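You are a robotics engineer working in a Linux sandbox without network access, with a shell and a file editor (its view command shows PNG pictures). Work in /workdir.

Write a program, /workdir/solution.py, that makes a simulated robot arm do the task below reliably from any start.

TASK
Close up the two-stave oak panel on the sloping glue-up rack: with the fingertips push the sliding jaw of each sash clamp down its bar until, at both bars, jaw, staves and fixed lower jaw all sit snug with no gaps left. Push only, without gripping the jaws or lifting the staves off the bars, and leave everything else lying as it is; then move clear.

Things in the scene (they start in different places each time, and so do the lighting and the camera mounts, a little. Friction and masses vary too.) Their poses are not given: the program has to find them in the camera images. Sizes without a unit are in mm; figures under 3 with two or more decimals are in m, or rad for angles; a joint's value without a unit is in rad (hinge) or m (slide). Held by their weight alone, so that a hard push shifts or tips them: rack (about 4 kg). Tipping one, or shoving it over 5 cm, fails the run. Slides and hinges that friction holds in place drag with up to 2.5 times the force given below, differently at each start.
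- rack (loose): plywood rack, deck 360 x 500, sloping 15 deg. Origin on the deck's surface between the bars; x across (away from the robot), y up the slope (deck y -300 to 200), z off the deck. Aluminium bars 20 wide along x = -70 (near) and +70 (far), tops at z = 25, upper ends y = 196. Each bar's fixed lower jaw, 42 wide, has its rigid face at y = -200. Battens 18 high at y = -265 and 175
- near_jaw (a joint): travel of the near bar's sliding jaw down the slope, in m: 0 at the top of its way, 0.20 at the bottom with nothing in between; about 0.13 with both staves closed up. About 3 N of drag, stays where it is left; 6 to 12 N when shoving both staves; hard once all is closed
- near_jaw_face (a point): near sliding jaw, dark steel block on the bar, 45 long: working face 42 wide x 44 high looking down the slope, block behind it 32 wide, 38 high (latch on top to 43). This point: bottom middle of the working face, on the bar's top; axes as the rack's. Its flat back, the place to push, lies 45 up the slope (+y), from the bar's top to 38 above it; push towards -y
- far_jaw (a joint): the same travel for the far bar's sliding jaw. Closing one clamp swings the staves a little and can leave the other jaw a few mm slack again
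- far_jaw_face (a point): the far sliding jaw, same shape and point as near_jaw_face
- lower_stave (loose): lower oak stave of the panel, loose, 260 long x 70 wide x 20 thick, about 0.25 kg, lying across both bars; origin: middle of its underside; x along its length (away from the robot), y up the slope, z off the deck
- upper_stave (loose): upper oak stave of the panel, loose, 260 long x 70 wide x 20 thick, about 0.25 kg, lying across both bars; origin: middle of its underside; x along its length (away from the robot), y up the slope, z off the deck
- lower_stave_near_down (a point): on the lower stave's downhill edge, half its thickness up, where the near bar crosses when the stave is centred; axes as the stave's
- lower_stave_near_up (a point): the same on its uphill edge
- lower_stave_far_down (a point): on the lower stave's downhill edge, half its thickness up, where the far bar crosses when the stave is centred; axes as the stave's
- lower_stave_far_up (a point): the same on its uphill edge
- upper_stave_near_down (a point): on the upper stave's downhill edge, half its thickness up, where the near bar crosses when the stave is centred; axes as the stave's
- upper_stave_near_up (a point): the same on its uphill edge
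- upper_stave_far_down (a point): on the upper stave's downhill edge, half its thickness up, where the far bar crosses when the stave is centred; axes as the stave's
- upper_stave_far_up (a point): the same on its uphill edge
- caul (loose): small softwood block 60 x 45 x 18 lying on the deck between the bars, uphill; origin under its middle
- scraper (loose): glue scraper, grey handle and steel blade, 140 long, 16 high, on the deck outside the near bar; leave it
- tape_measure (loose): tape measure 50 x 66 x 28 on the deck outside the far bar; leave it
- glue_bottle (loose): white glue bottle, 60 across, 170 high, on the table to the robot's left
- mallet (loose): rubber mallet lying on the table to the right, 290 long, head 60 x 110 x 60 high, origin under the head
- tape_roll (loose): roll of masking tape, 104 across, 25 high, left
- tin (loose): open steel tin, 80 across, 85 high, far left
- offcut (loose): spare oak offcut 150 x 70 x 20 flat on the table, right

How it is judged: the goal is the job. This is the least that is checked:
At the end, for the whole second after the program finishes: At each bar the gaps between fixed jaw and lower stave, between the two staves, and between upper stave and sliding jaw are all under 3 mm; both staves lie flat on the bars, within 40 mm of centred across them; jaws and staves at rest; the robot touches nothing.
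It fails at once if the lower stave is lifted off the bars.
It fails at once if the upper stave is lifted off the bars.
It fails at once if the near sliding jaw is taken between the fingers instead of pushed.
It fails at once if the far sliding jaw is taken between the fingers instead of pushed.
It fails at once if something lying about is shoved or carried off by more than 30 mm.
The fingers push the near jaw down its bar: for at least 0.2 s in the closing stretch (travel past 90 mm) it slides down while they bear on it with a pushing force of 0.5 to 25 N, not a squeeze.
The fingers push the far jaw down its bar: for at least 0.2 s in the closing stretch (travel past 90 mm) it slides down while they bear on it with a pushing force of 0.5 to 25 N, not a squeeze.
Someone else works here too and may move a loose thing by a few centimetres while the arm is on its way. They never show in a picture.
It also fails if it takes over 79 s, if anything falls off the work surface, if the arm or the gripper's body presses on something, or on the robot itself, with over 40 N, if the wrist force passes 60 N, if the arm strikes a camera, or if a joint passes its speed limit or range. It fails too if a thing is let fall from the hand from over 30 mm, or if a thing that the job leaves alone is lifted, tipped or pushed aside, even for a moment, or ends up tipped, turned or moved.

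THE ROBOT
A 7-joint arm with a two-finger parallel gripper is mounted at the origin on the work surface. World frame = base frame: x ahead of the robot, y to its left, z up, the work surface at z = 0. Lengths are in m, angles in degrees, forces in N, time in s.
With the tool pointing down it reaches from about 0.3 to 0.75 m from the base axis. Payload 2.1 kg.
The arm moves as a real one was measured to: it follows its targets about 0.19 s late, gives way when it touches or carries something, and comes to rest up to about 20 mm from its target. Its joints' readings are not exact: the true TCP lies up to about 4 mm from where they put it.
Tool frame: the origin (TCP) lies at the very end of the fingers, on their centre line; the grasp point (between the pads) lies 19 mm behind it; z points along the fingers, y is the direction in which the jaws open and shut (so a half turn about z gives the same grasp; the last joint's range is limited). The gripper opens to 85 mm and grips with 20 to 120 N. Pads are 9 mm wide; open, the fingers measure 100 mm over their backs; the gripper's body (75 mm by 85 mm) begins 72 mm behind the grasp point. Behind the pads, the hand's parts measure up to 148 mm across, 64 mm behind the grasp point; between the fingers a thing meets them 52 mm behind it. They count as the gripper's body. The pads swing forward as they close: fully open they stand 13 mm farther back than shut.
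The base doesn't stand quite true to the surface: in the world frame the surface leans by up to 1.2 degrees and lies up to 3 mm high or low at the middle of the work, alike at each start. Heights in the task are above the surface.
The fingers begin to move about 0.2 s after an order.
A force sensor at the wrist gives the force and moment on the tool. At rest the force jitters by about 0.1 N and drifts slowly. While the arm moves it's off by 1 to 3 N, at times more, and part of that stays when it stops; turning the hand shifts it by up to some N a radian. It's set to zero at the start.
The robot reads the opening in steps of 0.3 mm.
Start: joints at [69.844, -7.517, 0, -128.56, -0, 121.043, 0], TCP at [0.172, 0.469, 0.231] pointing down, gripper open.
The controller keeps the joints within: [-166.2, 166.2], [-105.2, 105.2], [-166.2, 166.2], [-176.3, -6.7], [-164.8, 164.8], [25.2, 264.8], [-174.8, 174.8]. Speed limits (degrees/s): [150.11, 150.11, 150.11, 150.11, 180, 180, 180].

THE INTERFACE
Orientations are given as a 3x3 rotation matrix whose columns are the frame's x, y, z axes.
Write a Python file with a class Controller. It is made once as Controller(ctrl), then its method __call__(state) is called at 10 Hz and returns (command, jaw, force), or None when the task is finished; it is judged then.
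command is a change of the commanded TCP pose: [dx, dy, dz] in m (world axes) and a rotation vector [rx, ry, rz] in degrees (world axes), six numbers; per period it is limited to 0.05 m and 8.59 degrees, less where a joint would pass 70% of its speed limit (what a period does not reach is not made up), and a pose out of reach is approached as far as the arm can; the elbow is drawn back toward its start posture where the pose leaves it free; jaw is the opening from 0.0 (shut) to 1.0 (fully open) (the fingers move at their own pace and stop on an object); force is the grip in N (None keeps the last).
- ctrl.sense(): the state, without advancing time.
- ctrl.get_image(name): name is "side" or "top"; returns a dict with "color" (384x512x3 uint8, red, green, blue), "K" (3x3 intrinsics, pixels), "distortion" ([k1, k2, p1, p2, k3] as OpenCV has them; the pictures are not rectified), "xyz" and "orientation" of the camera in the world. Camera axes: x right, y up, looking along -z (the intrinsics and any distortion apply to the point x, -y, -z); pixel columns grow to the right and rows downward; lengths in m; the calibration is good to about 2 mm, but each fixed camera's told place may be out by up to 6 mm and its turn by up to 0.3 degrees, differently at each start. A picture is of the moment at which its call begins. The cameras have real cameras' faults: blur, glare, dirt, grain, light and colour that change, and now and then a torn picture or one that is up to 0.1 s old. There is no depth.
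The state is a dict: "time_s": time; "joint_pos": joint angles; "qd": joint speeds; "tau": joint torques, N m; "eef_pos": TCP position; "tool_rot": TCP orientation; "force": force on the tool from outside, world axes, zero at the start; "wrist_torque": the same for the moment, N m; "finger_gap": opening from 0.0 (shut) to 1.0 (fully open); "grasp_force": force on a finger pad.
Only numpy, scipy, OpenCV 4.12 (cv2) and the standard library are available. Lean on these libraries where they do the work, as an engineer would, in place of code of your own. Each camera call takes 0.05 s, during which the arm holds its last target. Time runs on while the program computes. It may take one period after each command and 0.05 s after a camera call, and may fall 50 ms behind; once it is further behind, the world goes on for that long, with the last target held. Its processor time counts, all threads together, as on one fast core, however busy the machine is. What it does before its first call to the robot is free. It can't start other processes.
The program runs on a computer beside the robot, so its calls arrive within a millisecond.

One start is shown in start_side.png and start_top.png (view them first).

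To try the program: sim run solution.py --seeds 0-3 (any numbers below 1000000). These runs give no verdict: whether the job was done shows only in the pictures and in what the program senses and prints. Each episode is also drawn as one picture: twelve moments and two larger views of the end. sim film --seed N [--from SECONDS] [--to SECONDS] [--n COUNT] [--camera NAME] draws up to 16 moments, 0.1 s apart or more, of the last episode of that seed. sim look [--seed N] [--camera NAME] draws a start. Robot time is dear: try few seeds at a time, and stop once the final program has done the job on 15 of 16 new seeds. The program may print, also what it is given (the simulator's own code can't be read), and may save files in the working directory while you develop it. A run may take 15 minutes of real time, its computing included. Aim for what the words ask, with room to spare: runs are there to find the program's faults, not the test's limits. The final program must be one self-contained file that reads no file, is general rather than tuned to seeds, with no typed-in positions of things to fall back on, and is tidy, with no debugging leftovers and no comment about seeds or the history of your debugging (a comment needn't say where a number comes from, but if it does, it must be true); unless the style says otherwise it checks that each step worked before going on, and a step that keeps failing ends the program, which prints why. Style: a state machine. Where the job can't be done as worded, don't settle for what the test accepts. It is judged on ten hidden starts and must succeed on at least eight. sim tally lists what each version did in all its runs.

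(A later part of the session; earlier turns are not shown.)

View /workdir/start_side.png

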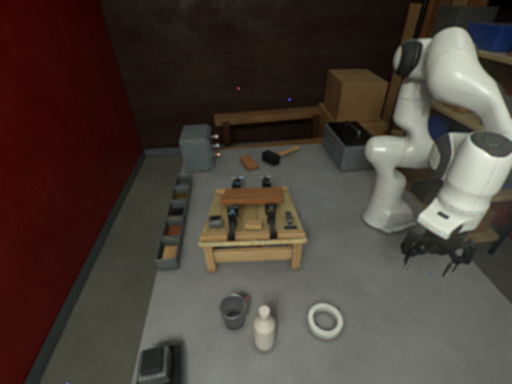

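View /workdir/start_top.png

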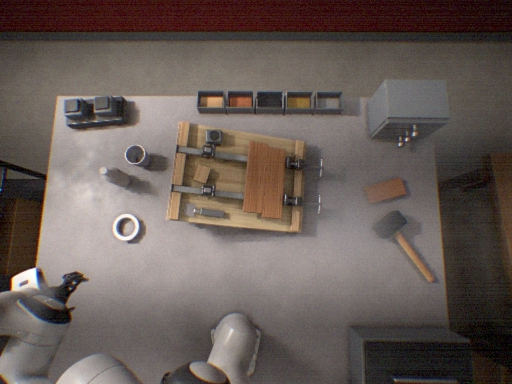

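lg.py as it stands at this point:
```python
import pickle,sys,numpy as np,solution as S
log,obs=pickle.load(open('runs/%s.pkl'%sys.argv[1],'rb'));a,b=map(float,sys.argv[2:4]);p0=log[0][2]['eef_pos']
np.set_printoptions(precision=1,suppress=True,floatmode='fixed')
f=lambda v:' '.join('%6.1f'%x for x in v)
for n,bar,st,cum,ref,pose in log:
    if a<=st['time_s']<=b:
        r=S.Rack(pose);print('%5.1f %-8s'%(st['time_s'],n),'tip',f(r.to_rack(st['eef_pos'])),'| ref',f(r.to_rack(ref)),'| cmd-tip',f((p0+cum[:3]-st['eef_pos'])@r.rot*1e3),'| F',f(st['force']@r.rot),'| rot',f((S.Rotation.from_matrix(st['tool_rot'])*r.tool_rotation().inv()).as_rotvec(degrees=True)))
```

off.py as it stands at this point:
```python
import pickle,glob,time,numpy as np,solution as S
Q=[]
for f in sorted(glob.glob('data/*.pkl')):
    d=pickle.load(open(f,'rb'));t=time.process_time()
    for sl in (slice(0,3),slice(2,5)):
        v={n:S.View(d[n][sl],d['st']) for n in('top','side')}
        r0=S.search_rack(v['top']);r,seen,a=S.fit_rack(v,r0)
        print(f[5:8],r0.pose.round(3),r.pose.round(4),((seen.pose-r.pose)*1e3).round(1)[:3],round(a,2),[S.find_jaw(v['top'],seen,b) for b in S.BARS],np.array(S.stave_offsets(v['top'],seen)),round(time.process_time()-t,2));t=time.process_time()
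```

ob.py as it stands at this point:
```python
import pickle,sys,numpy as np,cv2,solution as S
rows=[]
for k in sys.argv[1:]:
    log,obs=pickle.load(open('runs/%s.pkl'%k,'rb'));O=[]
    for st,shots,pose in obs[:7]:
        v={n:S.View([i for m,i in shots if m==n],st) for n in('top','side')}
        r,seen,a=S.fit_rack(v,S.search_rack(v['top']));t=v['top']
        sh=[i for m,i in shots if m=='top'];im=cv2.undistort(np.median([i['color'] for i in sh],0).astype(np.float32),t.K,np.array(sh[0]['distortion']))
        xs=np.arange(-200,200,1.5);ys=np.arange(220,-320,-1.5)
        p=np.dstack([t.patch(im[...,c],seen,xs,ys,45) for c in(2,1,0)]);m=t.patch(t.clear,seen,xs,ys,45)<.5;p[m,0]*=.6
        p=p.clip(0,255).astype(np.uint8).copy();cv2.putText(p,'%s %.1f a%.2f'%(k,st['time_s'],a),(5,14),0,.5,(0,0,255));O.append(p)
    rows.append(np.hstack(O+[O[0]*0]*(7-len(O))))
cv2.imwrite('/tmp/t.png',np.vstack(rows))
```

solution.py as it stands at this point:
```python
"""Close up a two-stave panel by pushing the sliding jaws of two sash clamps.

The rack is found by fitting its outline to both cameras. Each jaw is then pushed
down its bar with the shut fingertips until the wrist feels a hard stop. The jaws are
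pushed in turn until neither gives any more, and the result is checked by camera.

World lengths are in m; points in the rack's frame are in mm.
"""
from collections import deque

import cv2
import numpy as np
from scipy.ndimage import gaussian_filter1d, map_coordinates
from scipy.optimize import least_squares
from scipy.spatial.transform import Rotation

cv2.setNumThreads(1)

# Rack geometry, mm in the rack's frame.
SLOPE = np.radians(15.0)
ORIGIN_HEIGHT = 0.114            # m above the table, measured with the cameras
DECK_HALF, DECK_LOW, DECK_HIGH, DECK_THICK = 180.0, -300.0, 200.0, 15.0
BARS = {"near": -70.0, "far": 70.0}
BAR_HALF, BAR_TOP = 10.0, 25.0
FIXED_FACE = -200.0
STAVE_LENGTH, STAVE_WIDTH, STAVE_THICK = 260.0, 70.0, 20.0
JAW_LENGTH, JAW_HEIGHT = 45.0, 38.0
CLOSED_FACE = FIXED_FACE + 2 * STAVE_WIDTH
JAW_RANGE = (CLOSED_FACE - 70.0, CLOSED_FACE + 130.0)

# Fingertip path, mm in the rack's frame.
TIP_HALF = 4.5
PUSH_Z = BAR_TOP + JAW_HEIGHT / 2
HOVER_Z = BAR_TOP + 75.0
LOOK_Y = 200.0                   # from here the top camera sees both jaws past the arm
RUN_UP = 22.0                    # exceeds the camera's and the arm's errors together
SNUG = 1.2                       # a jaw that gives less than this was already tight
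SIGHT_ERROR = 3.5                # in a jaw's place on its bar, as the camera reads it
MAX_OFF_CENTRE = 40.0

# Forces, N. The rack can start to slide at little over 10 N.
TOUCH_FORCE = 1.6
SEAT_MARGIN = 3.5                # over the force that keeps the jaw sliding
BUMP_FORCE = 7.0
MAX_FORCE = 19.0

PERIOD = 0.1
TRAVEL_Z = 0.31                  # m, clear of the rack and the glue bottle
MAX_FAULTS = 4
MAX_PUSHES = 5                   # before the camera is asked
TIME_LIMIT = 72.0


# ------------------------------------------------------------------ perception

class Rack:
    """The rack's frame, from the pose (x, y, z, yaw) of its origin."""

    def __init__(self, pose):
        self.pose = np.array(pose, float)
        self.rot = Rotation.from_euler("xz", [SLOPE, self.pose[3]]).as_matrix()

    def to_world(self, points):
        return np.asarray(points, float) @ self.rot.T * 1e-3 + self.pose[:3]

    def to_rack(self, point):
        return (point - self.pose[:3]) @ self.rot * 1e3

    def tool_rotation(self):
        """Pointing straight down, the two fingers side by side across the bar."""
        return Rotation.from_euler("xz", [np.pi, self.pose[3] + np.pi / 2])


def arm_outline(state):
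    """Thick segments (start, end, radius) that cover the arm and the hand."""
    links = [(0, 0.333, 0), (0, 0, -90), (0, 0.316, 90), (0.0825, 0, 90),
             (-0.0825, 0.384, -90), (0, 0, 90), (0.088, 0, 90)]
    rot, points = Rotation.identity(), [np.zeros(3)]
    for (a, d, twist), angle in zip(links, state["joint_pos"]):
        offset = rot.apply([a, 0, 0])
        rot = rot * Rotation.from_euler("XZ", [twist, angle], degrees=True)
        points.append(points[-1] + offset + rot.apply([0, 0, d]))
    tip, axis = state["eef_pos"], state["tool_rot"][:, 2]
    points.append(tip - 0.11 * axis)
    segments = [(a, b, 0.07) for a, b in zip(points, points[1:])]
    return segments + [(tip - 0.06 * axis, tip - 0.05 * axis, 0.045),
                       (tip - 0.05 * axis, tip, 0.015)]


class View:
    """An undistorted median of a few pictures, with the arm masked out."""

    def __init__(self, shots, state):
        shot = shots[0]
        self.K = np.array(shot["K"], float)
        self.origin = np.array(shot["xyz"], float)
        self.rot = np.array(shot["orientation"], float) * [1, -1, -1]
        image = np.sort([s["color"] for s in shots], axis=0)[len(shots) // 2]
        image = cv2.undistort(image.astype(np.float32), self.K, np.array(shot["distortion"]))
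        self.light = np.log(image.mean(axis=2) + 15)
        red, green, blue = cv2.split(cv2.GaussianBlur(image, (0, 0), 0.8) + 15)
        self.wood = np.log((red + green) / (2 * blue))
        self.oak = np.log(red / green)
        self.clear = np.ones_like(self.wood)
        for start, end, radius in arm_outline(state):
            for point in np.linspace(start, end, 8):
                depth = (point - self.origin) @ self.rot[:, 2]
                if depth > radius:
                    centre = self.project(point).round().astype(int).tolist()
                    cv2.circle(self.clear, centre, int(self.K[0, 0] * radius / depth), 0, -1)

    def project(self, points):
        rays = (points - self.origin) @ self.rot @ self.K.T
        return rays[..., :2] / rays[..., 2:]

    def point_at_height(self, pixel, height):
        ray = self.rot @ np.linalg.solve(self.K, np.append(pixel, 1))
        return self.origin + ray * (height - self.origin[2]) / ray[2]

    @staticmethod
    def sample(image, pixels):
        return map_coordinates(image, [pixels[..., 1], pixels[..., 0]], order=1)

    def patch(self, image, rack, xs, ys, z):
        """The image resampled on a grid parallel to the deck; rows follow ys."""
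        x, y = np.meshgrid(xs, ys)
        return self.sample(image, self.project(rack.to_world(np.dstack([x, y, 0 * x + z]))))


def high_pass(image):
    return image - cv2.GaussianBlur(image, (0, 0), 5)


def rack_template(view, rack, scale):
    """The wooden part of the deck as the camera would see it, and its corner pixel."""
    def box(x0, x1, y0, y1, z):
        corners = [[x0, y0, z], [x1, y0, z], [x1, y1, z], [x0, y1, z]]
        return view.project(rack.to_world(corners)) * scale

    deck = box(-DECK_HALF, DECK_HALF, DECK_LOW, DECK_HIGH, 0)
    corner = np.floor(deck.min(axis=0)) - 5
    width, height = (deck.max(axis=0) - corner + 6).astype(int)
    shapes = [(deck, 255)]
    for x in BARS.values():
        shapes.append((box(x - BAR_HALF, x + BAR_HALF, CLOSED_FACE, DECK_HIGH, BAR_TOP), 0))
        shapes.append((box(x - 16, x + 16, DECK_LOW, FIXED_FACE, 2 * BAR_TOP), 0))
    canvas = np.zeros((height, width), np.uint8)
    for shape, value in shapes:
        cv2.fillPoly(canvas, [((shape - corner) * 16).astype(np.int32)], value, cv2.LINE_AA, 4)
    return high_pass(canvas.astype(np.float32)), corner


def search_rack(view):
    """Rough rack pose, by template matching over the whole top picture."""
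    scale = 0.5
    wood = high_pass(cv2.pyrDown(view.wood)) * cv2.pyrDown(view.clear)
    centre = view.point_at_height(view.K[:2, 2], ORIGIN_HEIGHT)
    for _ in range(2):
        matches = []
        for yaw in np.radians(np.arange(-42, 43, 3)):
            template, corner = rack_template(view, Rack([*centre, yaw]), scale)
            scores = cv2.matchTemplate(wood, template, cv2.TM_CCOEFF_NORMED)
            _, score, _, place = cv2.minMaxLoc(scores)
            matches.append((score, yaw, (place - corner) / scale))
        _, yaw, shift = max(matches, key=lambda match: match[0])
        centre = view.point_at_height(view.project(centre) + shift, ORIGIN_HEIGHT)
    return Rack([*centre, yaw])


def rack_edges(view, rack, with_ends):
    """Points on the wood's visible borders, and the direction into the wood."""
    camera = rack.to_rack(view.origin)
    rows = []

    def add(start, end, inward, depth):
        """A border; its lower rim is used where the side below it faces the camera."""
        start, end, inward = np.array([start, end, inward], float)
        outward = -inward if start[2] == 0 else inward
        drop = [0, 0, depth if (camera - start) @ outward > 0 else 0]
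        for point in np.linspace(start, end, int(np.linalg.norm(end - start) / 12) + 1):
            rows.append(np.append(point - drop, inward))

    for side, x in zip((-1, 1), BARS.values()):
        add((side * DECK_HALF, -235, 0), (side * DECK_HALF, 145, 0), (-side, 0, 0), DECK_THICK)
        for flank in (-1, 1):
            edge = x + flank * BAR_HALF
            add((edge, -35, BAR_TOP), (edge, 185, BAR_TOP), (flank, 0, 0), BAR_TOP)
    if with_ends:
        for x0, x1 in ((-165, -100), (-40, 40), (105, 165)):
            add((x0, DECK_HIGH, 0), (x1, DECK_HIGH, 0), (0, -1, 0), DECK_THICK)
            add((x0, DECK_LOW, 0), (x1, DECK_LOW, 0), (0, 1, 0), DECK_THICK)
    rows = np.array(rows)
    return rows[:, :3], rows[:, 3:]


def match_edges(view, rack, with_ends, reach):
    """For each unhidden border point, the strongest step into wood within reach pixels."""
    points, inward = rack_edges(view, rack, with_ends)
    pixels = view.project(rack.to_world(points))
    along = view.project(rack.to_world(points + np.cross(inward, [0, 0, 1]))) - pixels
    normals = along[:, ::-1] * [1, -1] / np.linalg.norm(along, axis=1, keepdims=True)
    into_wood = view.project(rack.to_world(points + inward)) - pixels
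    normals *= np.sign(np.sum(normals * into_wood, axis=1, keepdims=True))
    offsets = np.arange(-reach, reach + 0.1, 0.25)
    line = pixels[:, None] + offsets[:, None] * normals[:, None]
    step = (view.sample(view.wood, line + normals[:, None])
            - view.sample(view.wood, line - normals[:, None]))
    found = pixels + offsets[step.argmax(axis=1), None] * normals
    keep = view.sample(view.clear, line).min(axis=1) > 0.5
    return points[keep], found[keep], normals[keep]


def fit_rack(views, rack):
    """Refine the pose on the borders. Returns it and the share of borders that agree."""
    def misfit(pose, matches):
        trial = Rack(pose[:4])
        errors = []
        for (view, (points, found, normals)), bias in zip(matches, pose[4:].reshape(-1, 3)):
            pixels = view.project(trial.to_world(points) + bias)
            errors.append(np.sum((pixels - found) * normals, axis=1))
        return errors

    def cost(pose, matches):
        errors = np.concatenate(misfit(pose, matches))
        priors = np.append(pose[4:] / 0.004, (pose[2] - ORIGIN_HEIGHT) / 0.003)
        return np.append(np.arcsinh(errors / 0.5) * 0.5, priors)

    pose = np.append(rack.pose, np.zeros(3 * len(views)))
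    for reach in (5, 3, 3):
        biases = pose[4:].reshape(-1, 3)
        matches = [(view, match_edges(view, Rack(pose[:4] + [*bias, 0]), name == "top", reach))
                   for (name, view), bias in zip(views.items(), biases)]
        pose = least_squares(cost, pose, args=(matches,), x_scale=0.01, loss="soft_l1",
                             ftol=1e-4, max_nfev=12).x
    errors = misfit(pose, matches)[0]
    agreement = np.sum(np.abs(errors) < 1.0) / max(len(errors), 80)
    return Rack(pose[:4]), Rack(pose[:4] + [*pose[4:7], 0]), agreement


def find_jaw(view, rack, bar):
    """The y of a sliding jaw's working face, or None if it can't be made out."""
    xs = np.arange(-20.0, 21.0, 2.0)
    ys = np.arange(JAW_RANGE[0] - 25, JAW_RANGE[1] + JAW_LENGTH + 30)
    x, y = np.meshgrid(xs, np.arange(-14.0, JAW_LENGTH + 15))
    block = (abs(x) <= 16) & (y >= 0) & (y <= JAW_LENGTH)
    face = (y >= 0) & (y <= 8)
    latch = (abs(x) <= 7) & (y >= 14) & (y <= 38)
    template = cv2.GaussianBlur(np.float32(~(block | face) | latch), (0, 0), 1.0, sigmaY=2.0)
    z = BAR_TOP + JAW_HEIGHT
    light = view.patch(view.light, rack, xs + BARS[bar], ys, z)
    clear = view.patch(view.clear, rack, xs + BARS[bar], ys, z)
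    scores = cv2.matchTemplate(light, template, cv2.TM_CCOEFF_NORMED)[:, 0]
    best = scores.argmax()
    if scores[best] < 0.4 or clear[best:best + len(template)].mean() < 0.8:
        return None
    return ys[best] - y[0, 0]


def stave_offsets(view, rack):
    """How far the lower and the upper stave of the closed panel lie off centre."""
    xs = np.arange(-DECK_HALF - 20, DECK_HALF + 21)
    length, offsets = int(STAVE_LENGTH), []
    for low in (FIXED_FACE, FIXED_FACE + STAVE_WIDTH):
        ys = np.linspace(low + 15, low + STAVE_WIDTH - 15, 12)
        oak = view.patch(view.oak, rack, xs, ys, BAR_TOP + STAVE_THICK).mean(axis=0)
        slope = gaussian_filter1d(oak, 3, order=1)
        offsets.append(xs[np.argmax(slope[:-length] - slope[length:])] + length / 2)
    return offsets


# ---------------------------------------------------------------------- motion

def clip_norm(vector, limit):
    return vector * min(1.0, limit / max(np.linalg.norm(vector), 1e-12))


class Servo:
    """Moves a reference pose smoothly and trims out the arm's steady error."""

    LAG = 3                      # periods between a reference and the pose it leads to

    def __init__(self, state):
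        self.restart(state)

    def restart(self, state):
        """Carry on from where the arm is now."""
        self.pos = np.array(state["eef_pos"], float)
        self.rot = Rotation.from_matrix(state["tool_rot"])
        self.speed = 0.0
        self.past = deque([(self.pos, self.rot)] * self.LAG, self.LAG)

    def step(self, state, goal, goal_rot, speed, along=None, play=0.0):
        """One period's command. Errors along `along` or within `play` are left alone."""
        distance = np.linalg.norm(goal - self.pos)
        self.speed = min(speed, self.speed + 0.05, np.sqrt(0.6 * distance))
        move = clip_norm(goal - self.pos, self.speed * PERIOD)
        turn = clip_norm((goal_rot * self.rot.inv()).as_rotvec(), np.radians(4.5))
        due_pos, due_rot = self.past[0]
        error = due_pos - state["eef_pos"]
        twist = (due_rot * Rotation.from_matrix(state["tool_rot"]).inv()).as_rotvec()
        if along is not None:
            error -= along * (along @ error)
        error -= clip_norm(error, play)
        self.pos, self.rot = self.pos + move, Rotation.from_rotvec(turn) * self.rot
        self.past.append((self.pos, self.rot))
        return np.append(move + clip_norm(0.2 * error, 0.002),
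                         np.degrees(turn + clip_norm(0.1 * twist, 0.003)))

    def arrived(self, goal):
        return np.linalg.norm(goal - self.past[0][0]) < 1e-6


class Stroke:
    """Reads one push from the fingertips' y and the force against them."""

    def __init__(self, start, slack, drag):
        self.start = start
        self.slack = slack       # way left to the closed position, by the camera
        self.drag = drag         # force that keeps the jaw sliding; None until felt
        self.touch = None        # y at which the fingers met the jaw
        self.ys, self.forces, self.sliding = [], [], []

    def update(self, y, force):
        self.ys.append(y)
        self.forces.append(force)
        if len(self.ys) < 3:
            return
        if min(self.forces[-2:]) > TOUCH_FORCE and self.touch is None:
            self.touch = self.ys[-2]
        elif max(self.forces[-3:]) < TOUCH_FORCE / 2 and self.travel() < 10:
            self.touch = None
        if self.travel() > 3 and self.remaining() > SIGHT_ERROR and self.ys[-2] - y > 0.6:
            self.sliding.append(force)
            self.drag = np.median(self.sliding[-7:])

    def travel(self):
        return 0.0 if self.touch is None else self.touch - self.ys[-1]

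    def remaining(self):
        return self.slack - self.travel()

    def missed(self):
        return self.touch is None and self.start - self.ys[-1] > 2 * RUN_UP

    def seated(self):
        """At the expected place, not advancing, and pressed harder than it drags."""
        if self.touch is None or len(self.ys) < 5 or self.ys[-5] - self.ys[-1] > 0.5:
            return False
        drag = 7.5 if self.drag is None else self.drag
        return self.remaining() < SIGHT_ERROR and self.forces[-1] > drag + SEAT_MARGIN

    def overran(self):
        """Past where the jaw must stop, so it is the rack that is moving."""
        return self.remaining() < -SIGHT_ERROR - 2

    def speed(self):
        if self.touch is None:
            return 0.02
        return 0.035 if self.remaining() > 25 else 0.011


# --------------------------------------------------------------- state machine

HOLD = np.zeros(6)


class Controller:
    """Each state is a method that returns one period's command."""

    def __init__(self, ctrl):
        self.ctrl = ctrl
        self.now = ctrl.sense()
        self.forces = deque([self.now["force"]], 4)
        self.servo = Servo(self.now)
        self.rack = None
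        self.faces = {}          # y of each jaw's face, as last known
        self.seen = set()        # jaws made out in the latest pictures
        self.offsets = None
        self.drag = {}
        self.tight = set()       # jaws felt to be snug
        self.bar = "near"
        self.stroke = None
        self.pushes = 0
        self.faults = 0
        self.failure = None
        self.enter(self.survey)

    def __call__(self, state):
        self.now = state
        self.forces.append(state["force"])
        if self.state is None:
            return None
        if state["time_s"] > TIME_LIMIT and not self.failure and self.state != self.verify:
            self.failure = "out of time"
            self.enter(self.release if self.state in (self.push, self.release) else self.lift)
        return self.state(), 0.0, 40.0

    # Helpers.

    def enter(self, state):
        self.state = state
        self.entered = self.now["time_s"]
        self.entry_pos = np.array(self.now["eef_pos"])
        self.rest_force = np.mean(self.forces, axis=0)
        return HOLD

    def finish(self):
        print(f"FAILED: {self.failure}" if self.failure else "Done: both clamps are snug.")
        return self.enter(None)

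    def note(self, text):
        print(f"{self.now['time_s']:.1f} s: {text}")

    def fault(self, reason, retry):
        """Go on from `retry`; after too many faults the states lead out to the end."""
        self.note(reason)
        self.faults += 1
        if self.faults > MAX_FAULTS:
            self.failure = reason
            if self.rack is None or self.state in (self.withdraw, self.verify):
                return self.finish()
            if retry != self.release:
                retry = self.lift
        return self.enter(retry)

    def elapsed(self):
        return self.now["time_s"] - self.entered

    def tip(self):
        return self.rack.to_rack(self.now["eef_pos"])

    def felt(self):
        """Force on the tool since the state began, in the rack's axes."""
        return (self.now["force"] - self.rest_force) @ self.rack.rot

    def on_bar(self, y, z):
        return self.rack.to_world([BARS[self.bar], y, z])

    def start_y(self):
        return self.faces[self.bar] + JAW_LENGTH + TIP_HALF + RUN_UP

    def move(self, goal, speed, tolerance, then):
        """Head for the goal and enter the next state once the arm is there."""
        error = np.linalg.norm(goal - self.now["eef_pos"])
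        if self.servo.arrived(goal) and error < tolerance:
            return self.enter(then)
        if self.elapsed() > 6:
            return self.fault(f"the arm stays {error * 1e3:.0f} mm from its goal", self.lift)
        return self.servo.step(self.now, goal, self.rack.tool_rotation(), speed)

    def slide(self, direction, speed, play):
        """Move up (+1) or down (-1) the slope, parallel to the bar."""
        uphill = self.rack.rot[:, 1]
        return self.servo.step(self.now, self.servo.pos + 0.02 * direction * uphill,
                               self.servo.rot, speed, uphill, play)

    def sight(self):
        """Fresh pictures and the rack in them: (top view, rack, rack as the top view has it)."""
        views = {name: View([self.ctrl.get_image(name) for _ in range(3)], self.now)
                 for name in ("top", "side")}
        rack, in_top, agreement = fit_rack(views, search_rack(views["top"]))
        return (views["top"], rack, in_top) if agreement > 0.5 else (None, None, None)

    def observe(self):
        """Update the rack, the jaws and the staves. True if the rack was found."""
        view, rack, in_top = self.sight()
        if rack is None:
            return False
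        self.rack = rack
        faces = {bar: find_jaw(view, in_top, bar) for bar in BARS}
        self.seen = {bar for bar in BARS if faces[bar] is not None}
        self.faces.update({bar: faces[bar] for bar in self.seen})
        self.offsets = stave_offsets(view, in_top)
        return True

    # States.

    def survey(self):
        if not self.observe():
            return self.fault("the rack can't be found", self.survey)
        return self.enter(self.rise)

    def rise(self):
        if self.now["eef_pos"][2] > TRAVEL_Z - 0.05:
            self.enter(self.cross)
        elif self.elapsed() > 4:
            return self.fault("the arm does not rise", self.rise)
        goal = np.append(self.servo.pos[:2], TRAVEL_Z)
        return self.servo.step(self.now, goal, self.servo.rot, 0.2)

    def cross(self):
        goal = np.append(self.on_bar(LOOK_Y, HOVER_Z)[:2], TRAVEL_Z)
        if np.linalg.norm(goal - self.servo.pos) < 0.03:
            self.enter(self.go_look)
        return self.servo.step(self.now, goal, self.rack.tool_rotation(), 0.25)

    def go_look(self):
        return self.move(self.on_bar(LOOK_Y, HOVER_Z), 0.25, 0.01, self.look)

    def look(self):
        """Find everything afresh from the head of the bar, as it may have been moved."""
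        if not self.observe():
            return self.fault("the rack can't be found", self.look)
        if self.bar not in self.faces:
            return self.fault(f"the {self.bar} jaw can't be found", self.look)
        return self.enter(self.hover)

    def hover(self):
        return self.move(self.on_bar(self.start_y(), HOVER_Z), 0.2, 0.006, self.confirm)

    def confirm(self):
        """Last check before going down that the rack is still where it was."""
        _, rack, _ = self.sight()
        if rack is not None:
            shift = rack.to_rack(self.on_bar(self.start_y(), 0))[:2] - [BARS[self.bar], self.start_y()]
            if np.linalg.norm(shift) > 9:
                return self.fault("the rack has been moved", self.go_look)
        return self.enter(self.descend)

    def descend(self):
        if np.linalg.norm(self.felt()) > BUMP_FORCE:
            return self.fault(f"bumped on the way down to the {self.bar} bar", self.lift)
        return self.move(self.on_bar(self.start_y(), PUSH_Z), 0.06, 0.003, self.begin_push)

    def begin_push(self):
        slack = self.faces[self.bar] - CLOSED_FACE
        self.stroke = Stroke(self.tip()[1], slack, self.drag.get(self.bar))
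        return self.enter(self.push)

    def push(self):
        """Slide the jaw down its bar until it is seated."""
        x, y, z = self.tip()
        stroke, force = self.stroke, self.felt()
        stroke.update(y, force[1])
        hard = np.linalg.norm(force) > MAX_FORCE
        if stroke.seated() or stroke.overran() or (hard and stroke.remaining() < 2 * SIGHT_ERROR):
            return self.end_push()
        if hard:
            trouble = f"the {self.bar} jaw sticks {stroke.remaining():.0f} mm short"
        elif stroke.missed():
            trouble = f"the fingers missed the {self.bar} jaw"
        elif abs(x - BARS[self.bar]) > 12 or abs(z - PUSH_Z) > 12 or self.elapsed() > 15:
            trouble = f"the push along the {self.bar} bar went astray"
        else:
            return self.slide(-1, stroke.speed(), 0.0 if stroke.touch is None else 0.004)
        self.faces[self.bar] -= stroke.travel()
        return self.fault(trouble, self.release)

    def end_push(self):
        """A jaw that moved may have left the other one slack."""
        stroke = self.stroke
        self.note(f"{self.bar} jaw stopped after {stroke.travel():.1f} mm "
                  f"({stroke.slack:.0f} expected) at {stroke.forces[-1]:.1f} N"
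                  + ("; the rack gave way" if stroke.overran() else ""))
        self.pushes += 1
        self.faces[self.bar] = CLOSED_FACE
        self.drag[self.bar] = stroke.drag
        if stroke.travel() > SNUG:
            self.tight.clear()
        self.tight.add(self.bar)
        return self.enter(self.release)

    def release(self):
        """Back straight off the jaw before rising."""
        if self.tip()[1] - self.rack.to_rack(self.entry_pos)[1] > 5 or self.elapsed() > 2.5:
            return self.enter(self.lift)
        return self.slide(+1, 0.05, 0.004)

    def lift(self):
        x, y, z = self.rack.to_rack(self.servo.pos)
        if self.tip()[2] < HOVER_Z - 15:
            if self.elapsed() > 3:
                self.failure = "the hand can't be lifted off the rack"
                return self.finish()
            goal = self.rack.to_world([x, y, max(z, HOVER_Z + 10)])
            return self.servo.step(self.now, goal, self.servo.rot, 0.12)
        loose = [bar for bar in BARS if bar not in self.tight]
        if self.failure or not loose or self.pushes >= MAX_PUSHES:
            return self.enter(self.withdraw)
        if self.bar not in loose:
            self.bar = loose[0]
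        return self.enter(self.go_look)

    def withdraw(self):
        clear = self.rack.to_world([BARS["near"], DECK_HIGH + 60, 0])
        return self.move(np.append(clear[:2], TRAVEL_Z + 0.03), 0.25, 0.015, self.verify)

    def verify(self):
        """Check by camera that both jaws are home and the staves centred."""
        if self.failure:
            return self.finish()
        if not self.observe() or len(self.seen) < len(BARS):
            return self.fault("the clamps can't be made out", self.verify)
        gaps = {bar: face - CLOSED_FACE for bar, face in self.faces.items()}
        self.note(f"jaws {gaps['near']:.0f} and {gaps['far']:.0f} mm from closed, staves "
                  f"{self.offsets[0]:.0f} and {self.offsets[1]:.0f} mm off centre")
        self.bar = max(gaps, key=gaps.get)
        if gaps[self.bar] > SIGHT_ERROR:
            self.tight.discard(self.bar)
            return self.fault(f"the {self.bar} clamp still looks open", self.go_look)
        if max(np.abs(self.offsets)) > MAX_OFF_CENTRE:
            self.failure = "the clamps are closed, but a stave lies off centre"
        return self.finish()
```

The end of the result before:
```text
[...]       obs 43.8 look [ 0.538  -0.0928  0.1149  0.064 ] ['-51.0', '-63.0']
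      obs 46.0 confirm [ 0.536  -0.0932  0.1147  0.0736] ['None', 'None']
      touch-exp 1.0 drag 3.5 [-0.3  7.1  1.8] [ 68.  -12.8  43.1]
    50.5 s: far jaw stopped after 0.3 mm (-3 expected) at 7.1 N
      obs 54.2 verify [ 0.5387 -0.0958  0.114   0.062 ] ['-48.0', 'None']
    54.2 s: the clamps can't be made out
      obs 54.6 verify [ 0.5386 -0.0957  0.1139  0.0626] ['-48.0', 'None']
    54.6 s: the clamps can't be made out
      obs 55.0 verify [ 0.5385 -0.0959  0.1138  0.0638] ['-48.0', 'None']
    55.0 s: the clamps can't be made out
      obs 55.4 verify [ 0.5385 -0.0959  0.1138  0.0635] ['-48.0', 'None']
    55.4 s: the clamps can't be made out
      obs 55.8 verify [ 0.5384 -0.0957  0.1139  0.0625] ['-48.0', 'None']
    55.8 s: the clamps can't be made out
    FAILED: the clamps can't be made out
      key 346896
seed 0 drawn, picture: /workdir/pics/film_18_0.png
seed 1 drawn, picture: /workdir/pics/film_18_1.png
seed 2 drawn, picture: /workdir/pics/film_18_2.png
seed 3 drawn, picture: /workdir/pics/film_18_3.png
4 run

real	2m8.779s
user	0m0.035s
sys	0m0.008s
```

```bash
cd /workdir; cat > cache.py <<'E'
import pickle,glob,numpy as np,cv2,solution as S
out=[]
def add(name,sh,st):
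    v={n:S.View(sh[n],st) for n in sh}
    r,seen,a=S.fit_rack(v,S.search_rack(v['top']));t=v['top'];s0=sh['top'][0]
    t.im=cv2.undistort(np.median([i['color'] for i in sh['top']],0).astype(np.float32),t.K,np.array(s0['distortion']))
    out.append((name,sh['top'],st,seen.pose,t.im))
for f in sorted(glob.glob('data/*.pkl')):
    d=pickle.load(open(f,'rb'));add(f[9:15]+' s',{n:d[n][:3] for n in('top','side')},d['st'])
for f in sorted(glob.glob('runs/*.pkl')):
    log,obs=pickle.load(open(f,'rb'));nm={round(l[2]['time_s'],2):l[0] for l in log};last=-9
    for st,shots,pose in obs:
        if nm[round(st['time_s'],2)] in('look','verify') and st['time_s']>last+2:
            add(f[5:11]+' %.0f'%st['time_s'],{n:[i for m,i in shots if m==n] for n in('top','side')},st);last=st['time_s']
pickle.dump(out,open('/tmp/cache.pkl','wb'))
E
python3 cache.py; cat > jw.py <<'E'
import pickle,numpy as np,cv2,solution as S
O=[]
for name,sh,st,pose,im in pickle.load(open('/tmp/cache.pkl','rb')):
    if name.endswith('s') or int(name.split()[1])<25 or int(name.split()[1])>45:continue
    t=S.View(sh,st);r=S.Rack(pose)
    for b,x in S.BARS.items():
        xs=np.arange(-40,40,.5)+x;ys=np.arange(30,-110,-.5)
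        p=np.dstack([cv2.remap(im[...,c],t.project(r.to_world(np.dstack([*np.meshgrid(xs,ys),np.full((len(ys),len(xs)),63)]))).astype(np.float32),None,cv2.INTER_CUBIC) for c in(2,1,0)]).clip(0,255).astype(np.uint8).copy()
        cv2.putText(p,name+b,(2,12),0,.45,(0,0,255));p[180,:10]=255;p[90,:10]=255;O.append(p)
O+=[O[0]*0]*(-len(O)%8)
cv2.imwrite('/tmp/t.png',np.vstack([np.hstack(O[i:i+8]) for i in range(0,len(O),8)]))
E
python3 jw.py; python3 lg.py 317628 12.5 15.2 | cut -c1-130;  python3 lg.py 346896 35 40.2 | cut -c1-130
```

View /tmp/t.png

```text
 12.6 push     tip  -68.3   -4.9   41.8 | ref  -70.0  -25.4   44.0 | cmd-tip   -3.5  -20.5    5.0 | F    1.7    6.0   -1.7 | rot  
 12.7 push     tip  -68.3   -6.0   41.8 | ref  -70.0  -26.5   44.0 | cmd-tip   -3.5  -20.5    5.0 | F    1.6    5.8   -1.4 | rot  
 12.8 push     tip  -68.3   -7.0   41.8 | ref  -70.0  -27.6   44.0 | cmd-tip   -3.5  -20.5    5.0 | F    1.8    6.3   -1.8 | rot  
 12.9 push     tip  -68.3   -8.1   41.8 | ref  -70.0  -28.7   44.0 | cmd-tip   -3.4  -20.6    5.0 | F    1.5    6.2   -1.7 | rot  
 13.0 push     tip  -68.3   -9.1   41.8 | ref  -70.0  -29.8   44.0 | cmd-tip   -3.4  -20.7    5.0 | F    1.9    6.0   -2.0 | rot  
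 13.1 push     tip  -68.3  -10.1   41.8 | ref  -70.0  -30.9   44.0 | cmd-tip   -3.4  -20.8    5.0 | F    2.3    5.9   -2.1 | rot  
 13.2 push     tip  -68.3  -11.1   41.8 | ref  -70.0  -32.0   44.0 | cmd-tip   -3.4  -20.9    5.0 | F    2.1    5.8   -2.2 | rot  
 13.3 push     tip  -68.3  -12.1   41.9 | ref  -70.0  -33.1   44.0 | cmd-tip   -3.4  -20.9    4.9 | F    2.2    6.4   -2.4 | rot  
 13.4 push     tip  -68.4  -13.1   41.9 | ref  -70.0  -34.2   44.0 | cmd-tip   -3.4  -21.0    4.9 | F    2.6    5.9   -2.8 | rot  
 13.5 push     tip  -68.3  -14.1   41.9 | ref  -70.0  -35.3   44.0 | cmd-tip   -3.4  -21.2    4.9 | F    1.9    8.3   -2.4 | rot  
 13.6 push     tip  -68.3  -14.1   41.9 | ref  -70.0  -36.4   44.0 | cmd-tip   -3.4  -22.2    4.9 | F    1.4    6.9   -1.9 | rot  
 13.7 push     tip  -68.3  -14.1   41.9 | ref  -70.0  -37.5   44.0 | cmd-tip   -3.4  -23.3    4.9 | F    1.6    7.8   -1.9 | rot  
 13.8 push     tip  -68.4  -14.2   41.9 | ref  -70.0  -38.6   44.0 | cmd-tip   -3.4  -24.4    4.9 | F    1.7    8.6   -2.0 | rot  
 13.9 push     tip  -68.4  -14.2   41.9 | ref  -70.0  -39.7   44.0 | cmd-tip   -3.4  -25.4    4.9 | F    1.6    8.9   -2.2 | rot  
 14.0 push     tip  -68.4  -14.3   41.9 | ref  -70.0  -40.8   44.0 | cmd-tip   -3.4  -26.5    4.9 | F    1.5    8.6   -1.9 | rot  
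 14.1 push     tip  -68.3  -15.0   42.1 | ref  -70.0  -41.9   44.0 | cmd-tip   -3.4  -26.9    4.7 | F    0.1    9.4   -0.0 | rot  
 14.2 push     tip  -68.3  -16.0   42.3 | ref  -70.0  -43.0   44.0 | cmd-tip   -3.5  -26.9    4.5 | F   -0.3    9.8    0.9 | rot  
 14.3 push     tip  -68.2  -17.1   42.6 | ref  -70.0  -44.1   44.0 | cmd-tip   -3.6  -27.0    4.2 | F   -1.0    9.7    0.9 | rot  
 14.4 push     tip  -68.1  -18.0   42.8 | ref  -70.0  -45.2   44.0 | cmd-tip   -3.6  -27.1    4.0 | F   -0.8    9.8    1.4 | rot  
 14.5 push     tip  -68.0  -19.0   43.1 | ref  -70.0  -46.3   44.0 | cmd-tip   -3.7  -27.3    3.7 | F   -0.9    9.9    1.5 | rot  
 14.6 push     tip  -68.0  -19.9   43.3 | ref  -70.0  -46.3   44.0 | cmd-tip   -3.8  -26.4    3.5 | F   -1.2   10.4    1.7 | rot  
 14.7 release  tip  -67.9  -20.8   43.6 | ref  -70.0  -41.3   44.0 | cmd-tip   -3.9  -20.5    3.2 | F   -0.9   10.3    1.7 | rot  
 14.8 release  tip  -67.8  -21.6   43.8 | ref  -70.0  -36.3   44.0 | cmd-tip   -3.9  -14.7    3.0 | F   -1.1    9.7    1.8 | rot  
 14.9 release  tip  -67.8  -21.6   43.8 | ref  -70.0  -31.3   44.0 | cmd-tip   -3.9   -9.7    3.0 | F   -0.8    6.8    1.8 | rot  
 15.0 release  tip  -67.8  -21.5   43.8 | ref  -70.0  -26.3   44.0 | cmd-tip   -3.9   -4.8    3.0 | F   -0.7    4.8    1.9 | rot  
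 15.1 release  tip  -67.8  -21.4   43.8 | ref  -70.0  -21.3   44.0 | cmd-tip   -3.9    0.1    3.0 | F   -0.7    3.0    1.5 | rot  
 15.2 release  tip  -67.8  -21.3   43.7 | ref  -70.0  -16.3   44.0 | cmd-tip   -3.9    5.0    3.1 | F   -0.6    0.6    0.3 | rot  
 35.0 push     tip  -70.7    3.5   44.0 | ref  -70.0   -1.5   44.0 | cmd-tip    4.7   -8.8   -1.1 | F   -0.2   -0.0   -0.6 | rot  
 35.1 push     tip  -70.8    1.5   43.6 | ref  -70.0   -3.5   44.0 | cmd-tip    5.1   -8.7   -0.7 | F    0.1    0.1   -0.1 | rot  
 35.2 push     tip  -71.1   -0.6   43.3 | ref  -70.0   -5.5   44.0 | cmd-tip    5.5   -8.6   -0.2 | F   -0.0   -0.4   -0.3 | rot  
 35.3 push     tip  -71.3   -2.6   43.2 | ref  -70.0   -7.5   44.0 | cmd-tip    5.9   -8.6    0.1 | F   -0.4    0.0    0.1 | rot  
 35.4 push     tip  -71.5   -4.6   43.1 | ref  -70.0   -9.5   44.0 | cmd-tip    6.5   -8.6    0.4 | F   -0.1    0.3   -0.1 | rot  
 35.5 push     tip  -71.7   -6.6   43.0 | ref  -70.0  -11.5   44.0 | cmd-tip    7.1   -8.7    0.6 | F   -0.4   -0.0   -0.3 | rot  
 35.6 push     tip  -72.0   -8.6   43.0 | ref  -70.0  -13.5   44.0 | cmd-tip    7.7   -8.7    0.8 | F   -0.2   -0.2   -0.3 | rot  
 35.7 push     tip  -72.2  -10.5   42.9 | ref  -70.0  -15.5   44.0 | cmd-tip    8.4   -8.7    1.1 | F    0.3   -0.2    0.2 | rot  
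 35.8 push     tip  -72.5  -12.5   42.9 | ref  -70.0  -17.5   44.0 | cmd-tip    9.2   -8.7    1.4 | F    0.6    3.5    1.0 | rot  
 35.9 push     tip  -72.4  -12.5   42.8 | ref  -70.0  -18.6   44.0 | cmd-tip    9.1   -9.9    1.4 | F   -0.4    2.9    0.9 | rot  
 36.0 push     tip  -72.4  -12.5   42.9 | ref  -70.0  -19.7   44.0 | cmd-tip    9.1  -10.9    1.4 | F   -0.5    3.5    0.9 | rot  
 36.1 push     tip  -72.4  -12.6   42.9 | ref  -70.0  -20.8   44.0 | cmd-tip    9.1  -12.0    1.4 | F   -0.6    4.0    0.8 | rot  
 36.2 push     tip  -72.4  -12.6   42.9 | ref  -70.0  -21.9   44.0 | cmd-tip    9.1  -13.1    1.4 | F   -1.0    4.6    1.0 | rot  
 36.3 push     tip  -72.4  -12.6   42.9 | ref  -70.0  -23.0   44.0 | cmd-tip    9.1  -14.2    1.4 | F   -1.0    5.3    0.8 | rot  
 36.4 push     tip  -72.4  -12.6   42.9 | ref  -70.0  -24.1   44.0 | cmd-tip    9.1  -15.2    1.4 | F   -1.1    5.8    1.0 | rot  
 36.5 push     tip  -72.5  -12.6   42.9 | ref  -70.0  -25.2   44.0 | cmd-tip    9.1  -16.3    1.4 | F   -1.1    6.3    0.9 | rot  
 36.6 push     tip  -72.4  -12.6   42.9 | ref  -70.0  -26.3   44.0 | cmd-tip    9.1  -17.4    1.3 | F   -1.1    6.8    1.2 | rot  
 36.7 push     tip  -72.4  -12.6   42.9 | ref  -70.0  -27.4   44.0 | cmd-tip    9.1  -18.5    1.4 | F   -1.2    7.3    1.3 | rot  
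 36.8 push     tip  -72.4  -12.7   42.9 | ref  -70.0  -28.5   44.0 | cmd-tip    9.1  -19.6    1.3 | F   -1.5    7.8    1.5 | rot  
 36.9 push     tip  -72.4  -12.7   42.9 | ref  -70.0  -29.6   44.0 | cmd-tip    9.1  -20.7    1.3 | F   -1.6    8.3    1.6 | rot  
 37.0 push     tip  -72.4  -12.7   42.9 | ref  -70.0  -30.7   44.0 | cmd-tip    9.1  -21.7    1.3 | F   -1.8    8.8    2.0 | rot  
 37.1 push     tip  -72.4  -12.7   42.9 | ref  -70.0  -31.8   44.0 | cmd-tip    9.1  -22.8    1.3 | F   -1.7    9.2    2.1 | rot  
 37.2 push     tip  -72.4  -12.7   42.9 | ref  -70.0  -32.9   44.0 | cmd-tip    9.1  -23.9    1.3 | F   -2.0    9.9    2.2 | rot  
 37.3 push     tip  -72.4  -12.8   42.9 | ref  -70.0  -34.0   44.0 | cmd-tip    9.0  -25.0    1.3 | F   -2.1   10.5    2.6 | rot  
 37.4 push     tip  -72.4  -12.8   42.9 | ref  -70.0  -35.1   44.0 | cmd-tip    9.0  -26.1    1.3 | F   -2.3   11.1    2.7 | rot  
 37.5 push     tip  -72.4  -12.8   42.9 | ref  -70.0  -36.2   44.0 | cmd-tip    9.0  -27.1    1.3 | F   -2.5   11.5    2.9 | rot  
 37.6 push     tip  -72.3  -12.8   42.9 | ref  -70.0  -37.3   44.0 | cmd-tip    9.0  -28.2    1.3 | F   -2.7   12.0    3.0 | rot  
 37.7 push     tip  -72.3  -12.8   42.9 | ref  -70.0  -38.4   44.0 | cmd-tip    9.0  -29.3    1.3 | F   -2.9   12.6    3.1 | rot  
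 37.8 push     tip  -72.3  -12.9   42.9 | ref  -70.0  -39.5   44.0 | cmd-tip    9.0  -30.4    1.3 | F   -3.1   13.1    3.4 | rot  
 37.9 push     tip  -72.3  -12.9   42.9 | ref  -70.0  -40.6   44.0 | cmd-tip    9.0  -31.5    1.3 | F   -3.3   13.7    3.5 | rot  
 38.0 push     tip  -72.3  -12.9   42.9 | ref  -70.0  -41.7   44.0 | cmd-tip    9.0  -32.5    1.3 | F   -3.5   14.1    3.6 | rot  
 38.1 push     tip  -72.3  -12.9   42.9 | ref  -70.0  -42.8   44.0 | cmd-tip    9.0  -33.6    1.3 | F   -3.7   14.6    3.8 | rot  
 38.2 push     tip  -72.3  -12.9   42.9 | ref  -70.0  -43.9   44.0 | cmd-tip    9.0  -34.7    1.3 | F   -3.8   15.2    4.0 | rot  
 38.3 push     tip  -72.3  -13.0   42.9 | ref  -70.0  -45.0   44.0 | cmd-tip    8.9  -35.8    1.3 | F   -4.1   15.8    4.2 | rot  
 38.4 push     tip  -72.3  -13.0   43.0 | ref  -70.0  -46.1   44.0 | cmd-tip    8.9  -36.8    1.3 | F   -4.3   16.4    4.4 | rot  
 38.5 push     tip  -72.3  -13.0   43.0 | ref  -70.0  -47.2   44.0 | cmd-tip    8.9  -37.9    1.3 | F   -4.4   16.6    4.6 | rot  
 38.6 push     tip  -72.2  -13.0   43.0 | ref  -70.0  -48.3   44.0 | cmd-tip    8.9  -39.0    1.3 | F   -4.6   17.2    4.8 | rot  
 38.7 push     tip  -72.2  -13.6   43.1 | ref  -70.0  -49.4   44.0 | cmd-tip    8.9  -39.5    1.2 | F   -3.2   15.4    3.8 | rot  
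 38.8 push     tip  -71.8  -15.4   43.6 | ref  -70.0  -50.5   44.0 | cmd-tip    8.4  -38.9    0.7 | F   -3.8   15.3    4.5 | rot  
 38.9 push     tip  -71.3  -17.4   44.1 | ref  -70.0  -51.6   44.0 | cmd-tip    8.0  -37.9    0.1 | F   -4.2   15.2    4.9 | rot  
 39.0 push     tip  -70.9  -19.2   44.6 | ref  -70.0  -52.7   44.0 | cmd-tip    7.6  -37.3   -0.3 | F   -3.7   15.0    5.3 | rot  
 39.1 push     tip  -70.7  -20.4   44.9 | ref  -70.0  -53.8   44.0 | cmd-tip    7.3  -37.2   -0.7 | F   -3.5   15.5    5.5 | rot  
 39.2 push     tip  -70.5  -21.2   45.1 | ref  -70.0  -54.9   44.0 | cmd-tip    7.2  -37.5   -0.9 | F   -3.6   15.6    5.8 | rot  
 39.3 push     tip  -70.4  -21.7   45.3 | ref  -70.0  -56.0   44.0 | cmd-tip    7.0  -38.1   -1.0 | F   -3.6   15.8    5.8 | rot  
 39.4 push     tip  -70.3  -22.2   45.4 | ref  -70.0  -57.1   44.0 | cmd-tip    6.9  -38.6   -1.1 | F   -3.6   16.3    5.7 | rot  
 39.5 push     tip  -70.1  -22.8   45.6 | ref  -70.0  -58.2   44.0 | cmd-tip    6.8  -39.1   -1.3 | F   -3.6   16.3    5.8 | rot  
 39.6 push     tip  -69.9  -23.6   45.8 | ref  -70.0  -59.3   44.0 | cmd-tip    6.6  -39.4   -1.5 | F   -3.9   16.3    6.4 | rot  
 39.7 push     tip  -69.8  -24.5   46.0 | ref  -70.0  -60.4   44.0 | cmd-tip    6.4  -39.7   -1.7 | F   -4.0   16.0    6.4 | rot  
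 39.8 push     tip  -69.6  -25.4   46.2 | ref  -70.0  -61.5   44.0 | cmd-tip    6.2  -39.9   -2.0 | F   -4.3   16.2    6.4 | rot  
 39.9 push     tip  -69.4  -26.3   46.5 | ref  -70.0  -62.6   44.0 | cmd-tip    6.0  -40.1   -2.2 | F   -4.2   16.4    6.6 | rot  
 40.0 push     tip  -69.2  -27.1   46.7 | ref  -70.0  -62.6   44.0 | cmd-tip    5.8  -39.2   -2.4 | F   -4.0   16.3    6.8 | rot  
 40.1 release  tip  -69.0  -28.0   46.9 | ref  -70.0  -57.6   44.0 | cmd-tip    5.7  -33.4   -2.7 | F   -3.6   16.4    6.7 | rot
```

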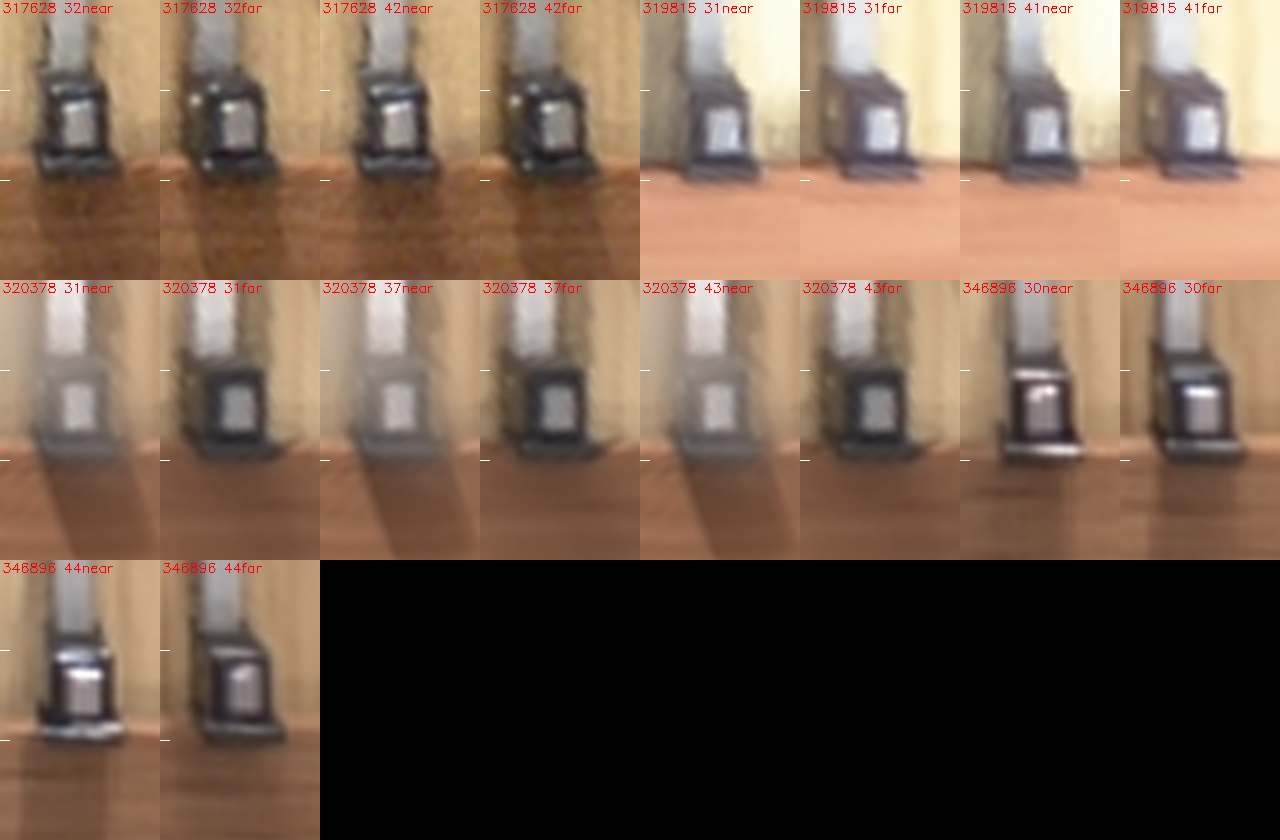

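```bash
cd /workdir; cat > /tmp/edit.py <<'E'
s=open('solution.py').read()
a=s.index('def find_jaw');b=s.index('def stave_offsets')
s=s[:a]+'''def find_jaw(view, rack, bar):
    """The y of a sliding jaw's working face, or None if it can't be made out.

    The grey jaw hides the wood beside its bar, which shows whatever the highlights.
    """
    margin, length = 14, int(JAW_LENGTH)
    xs = BARS[bar] + np.arange(-14.0, 18.0, 2.0)
    ys = np.arange(JAW_RANGE[0] - margin, JAW_RANGE[1] + length + margin)
    wood = view.patch(view.wood, rack, xs, ys, BAR_TOP + FACE_HEIGHT).mean(axis=1)
    clear = view.patch(view.clear, rack, xs, ys, BAR_TOP + FACE_HEIGHT).mean(axis=1)
    rows = np.arange(margin, len(ys) - length - margin)
    contrast = np.array([min(wood[i - margin:i - 2].mean(), wood[i + length + 4:][:margin].mean())
                         - wood[i + 2:i + length].mean() for i in rows])
    contrast[clear[rows + length] < 0.5] = 0.0
    row = rows[contrast.argmax()]
    if contrast.max() < 0.1 * np.ptp(wood):
        return None
    slope = gaussian_filter1d(wood, 2.0, order=1)
    return ys[row - 8 + slope[row - 8:row + 9].argmin()]


'''+s[b:]
s=s.replace('JAW_LENGTH, JAW_HEIGHT = 45.0, 38.0','JAW_LENGTH, JAW_HEIGHT, FACE_HEIGHT = 45.0, 38.0, 44.0')
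s=s.replace('JAW_RANGE = (CLOSED_FACE - 70.0, CLOSED_FACE + 130.0)','JAW_RANGE = (CLOSED_FACE - 6.0, CLOSED_FACE + 135.0)')
s=s.replace("        self.light = np.log(image.mean(axis=2) + 15)\n","")
open('solution.py','w').write(s)
E
python3 /tmp/edit.py; cat > jt.py <<'E'
import pickle,numpy as np,cv2,solution as S,inspect
src=inspect.getsource(S.find_jaw).replace('    if contrast.max()','    C.append((contrast.max()/np.ptp(wood),contrast[abs(rows-row)>25].max()/np.ptp(wood)))\n    if contrast.max()');S.C=[];exec(src,S.__dict__)
for name,sh,st,pose,im in pickle.load(open('/tmp/cache.pkl','rb')):
    t=S.View(sh,st);r=S.Rack(pose);S.C.clear()
    print(name,[str(S.find_jaw(t,r,b)) for b in S.BARS],np.round(S.C,2).tolist(),np.array(S.stave_offsets(t,r)))
E
python3 jt.py
```

```text
320378 s ['None', '30.0'] [[0.029999999329447746, 0.029999999329447746], [0.2199999988079071, -0.009999999776482582]] [ 5. -1.]
319815 s ['35.0', '52.0'] [[0.18000000715255737, 0.05999999865889549], [0.25999999046325684, 0.03999999910593033]] [-5. -2.]
346896 s ['53.0', '38.0'] [[0.17000000178813934, -0.0], [0.3400000035762787, 0.0]] [-7.  5.]
317628 s ['39.0', '59.0'] [[0.15000000596046448, -0.009999999776482582], [0.25, 0.0]] [ 1. -5.]
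315472 s ['36.0', '33.0'] [[0.15000000596046448, 0.009999999776482582], [0.27000001072883606, -0.009999999776482582]] [8. 3.]
335161 s ['57.0', '68.0'] [[0.2199999988079071, 0.009999999776482582], [0.3700000047683716, 0.0]] [1. 5.]
306054 s ['45.0', '40.0'] [[0.17000000178813934, 0.009999999776482582], [0.2800000011920929, 0.009999999776482582]] [-5.  4.]
323563 s ['37.0', '49.0'] [[0.27000001072883606, 0.029999999329447746], [0.3199999928474426, 0.05999999865889549]] [-11. -10.]
319995 s ['56.0', '52.0'] [[0.30000001192092896, 0.019999999552965164], [0.3499999940395355, 0.029999999329447746]] [ 5. -9.]
334482 s ['34.0', '42.0'] [[0.11999999731779099, 0.03999999910593033], [0.1599999964237213, 0.029999999329447746]] [  1. -13.]
333006 s ['29.0', '41.0'] [[0.20000000298023224, -0.019999999552965164], [0.25999999046325684, -0.029999999329447746]] [-6.  9.]
316075 s ['51.0', '53.0'] [[0.1899999976158142, 0.009999999776482582], [0.2800000011920929, -0.0]] [-1. -4.]
317628 4 ['41.0', '59.0'] [[0.14000000059604645, 0.009999999776482582], [0.23000000417232513, -0.009999999776482582]] [ 0. -5.]
317628 18 ['-57.0', '58.0'] [[0.1599999964237213, 0.009999999776482582], [0.23999999463558197, 0.0]] [-2. -5.]
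317628 32 ['-57.0', '-56.0'] [[0.17000000178813934, 0.009999999776482582], [0.23999999463558197, 0.009999999776482582]] [-2. -6.]
317628 42 ['-57.0', '-57.0'] [[0.20999999344348907, 0.009999999776482582], [0.28999999165534973, 0.009999999776482582]] [-2. -6.]
319815 4 ['34.0', '51.0'] [[0.1899999976158142, 0.05999999865889549], [0.30000001192092896, 0.029999999329447746]] [-5. -1.]
319815 16 ['-59.0', '49.0'] [[0.18000000715255737, -0.009999999776482582], [0.28999999165534973, 0.029999999329447746]] [-5. -2.]
319815 31 ['-57.0', '-56.0'] [[0.15000000596046448, 0.009999999776482582], [0.27000001072883606, 0.009999999776482582]] [-5. -1.]
319815 41 ['-57.0', '-56.0'] [[0.14000000059604645, 0.009999999776482582], [0.25999999046325684, 0.009999999776482582]] [-5. -2.]
320378 4 ['None', '29.0'] [[0.029999999329447746, 0.019999999552965164], [0.2199999988079071, -0.019999999552965164]] [ 1. -2.]
320378 18 ['-61.0', '28.0'] [[0.10999999940395355, 0.0], [0.20000000298023224, -0.019999999552965164]] [ 1. -2.]
320378 31 ['-60.0', '-58.0'] [[0.11999999731779099, -0.009999999776482582], [0.3100000023841858, 0.03999999910593033]] [ 1. -2.]
320378 37 ['-60.0', '-58.0'] [[0.11999999731779099, -0.009999999776482582], [0.3100000023841858, 0.03999999910593033]] [ 1. -2.]
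320378 43 ['-60.0', '-58.0'] [[0.10999999940395355, -0.009999999776482582], [0.3100000023841858, 0.03999999910593033]] [ 1. -2.]
320378 49 ['-60.0', '-58.0'] [[0.10999999940395355, -0.009999999776482582], [0.30000001192092896, 0.03999999910593033]] [ 1. -2.]
320378 55 ['-60.0', '-58.0'] [[0.11999999731779099, -0.009999999776482582], [0.3100000023841858, 0.03999999910593033]] [ 1. -2.]
346896 4 ['51.0', '36.0'] [[0.1599999964237213, -0.009999999776482582], [0.3400000035762787, 0.0]] [-6.  6.]
346896 17 ['-59.0', '35.0'] [[0.14000000059604645, 0.0], [0.3400000035762787, -0.009999999776482582]] [-7.  5.]
346896 30 ['-58.0', '-58.0'] [[0.14000000059604645, -0.0], [0.3199999928474426, -0.009999999776482582]] [-6.  6.]
346896 44 ['-60.0', '-58.0'] [[0.2199999988079071, 0.0], [0.33000001311302185, 0.0]] [-7.  5.]
346896 54 ['-57.0', '-55.0'] [[0.2199999988079071, 0.0], [0.3199999928474426, -0.0]] [-6.  6.]
```

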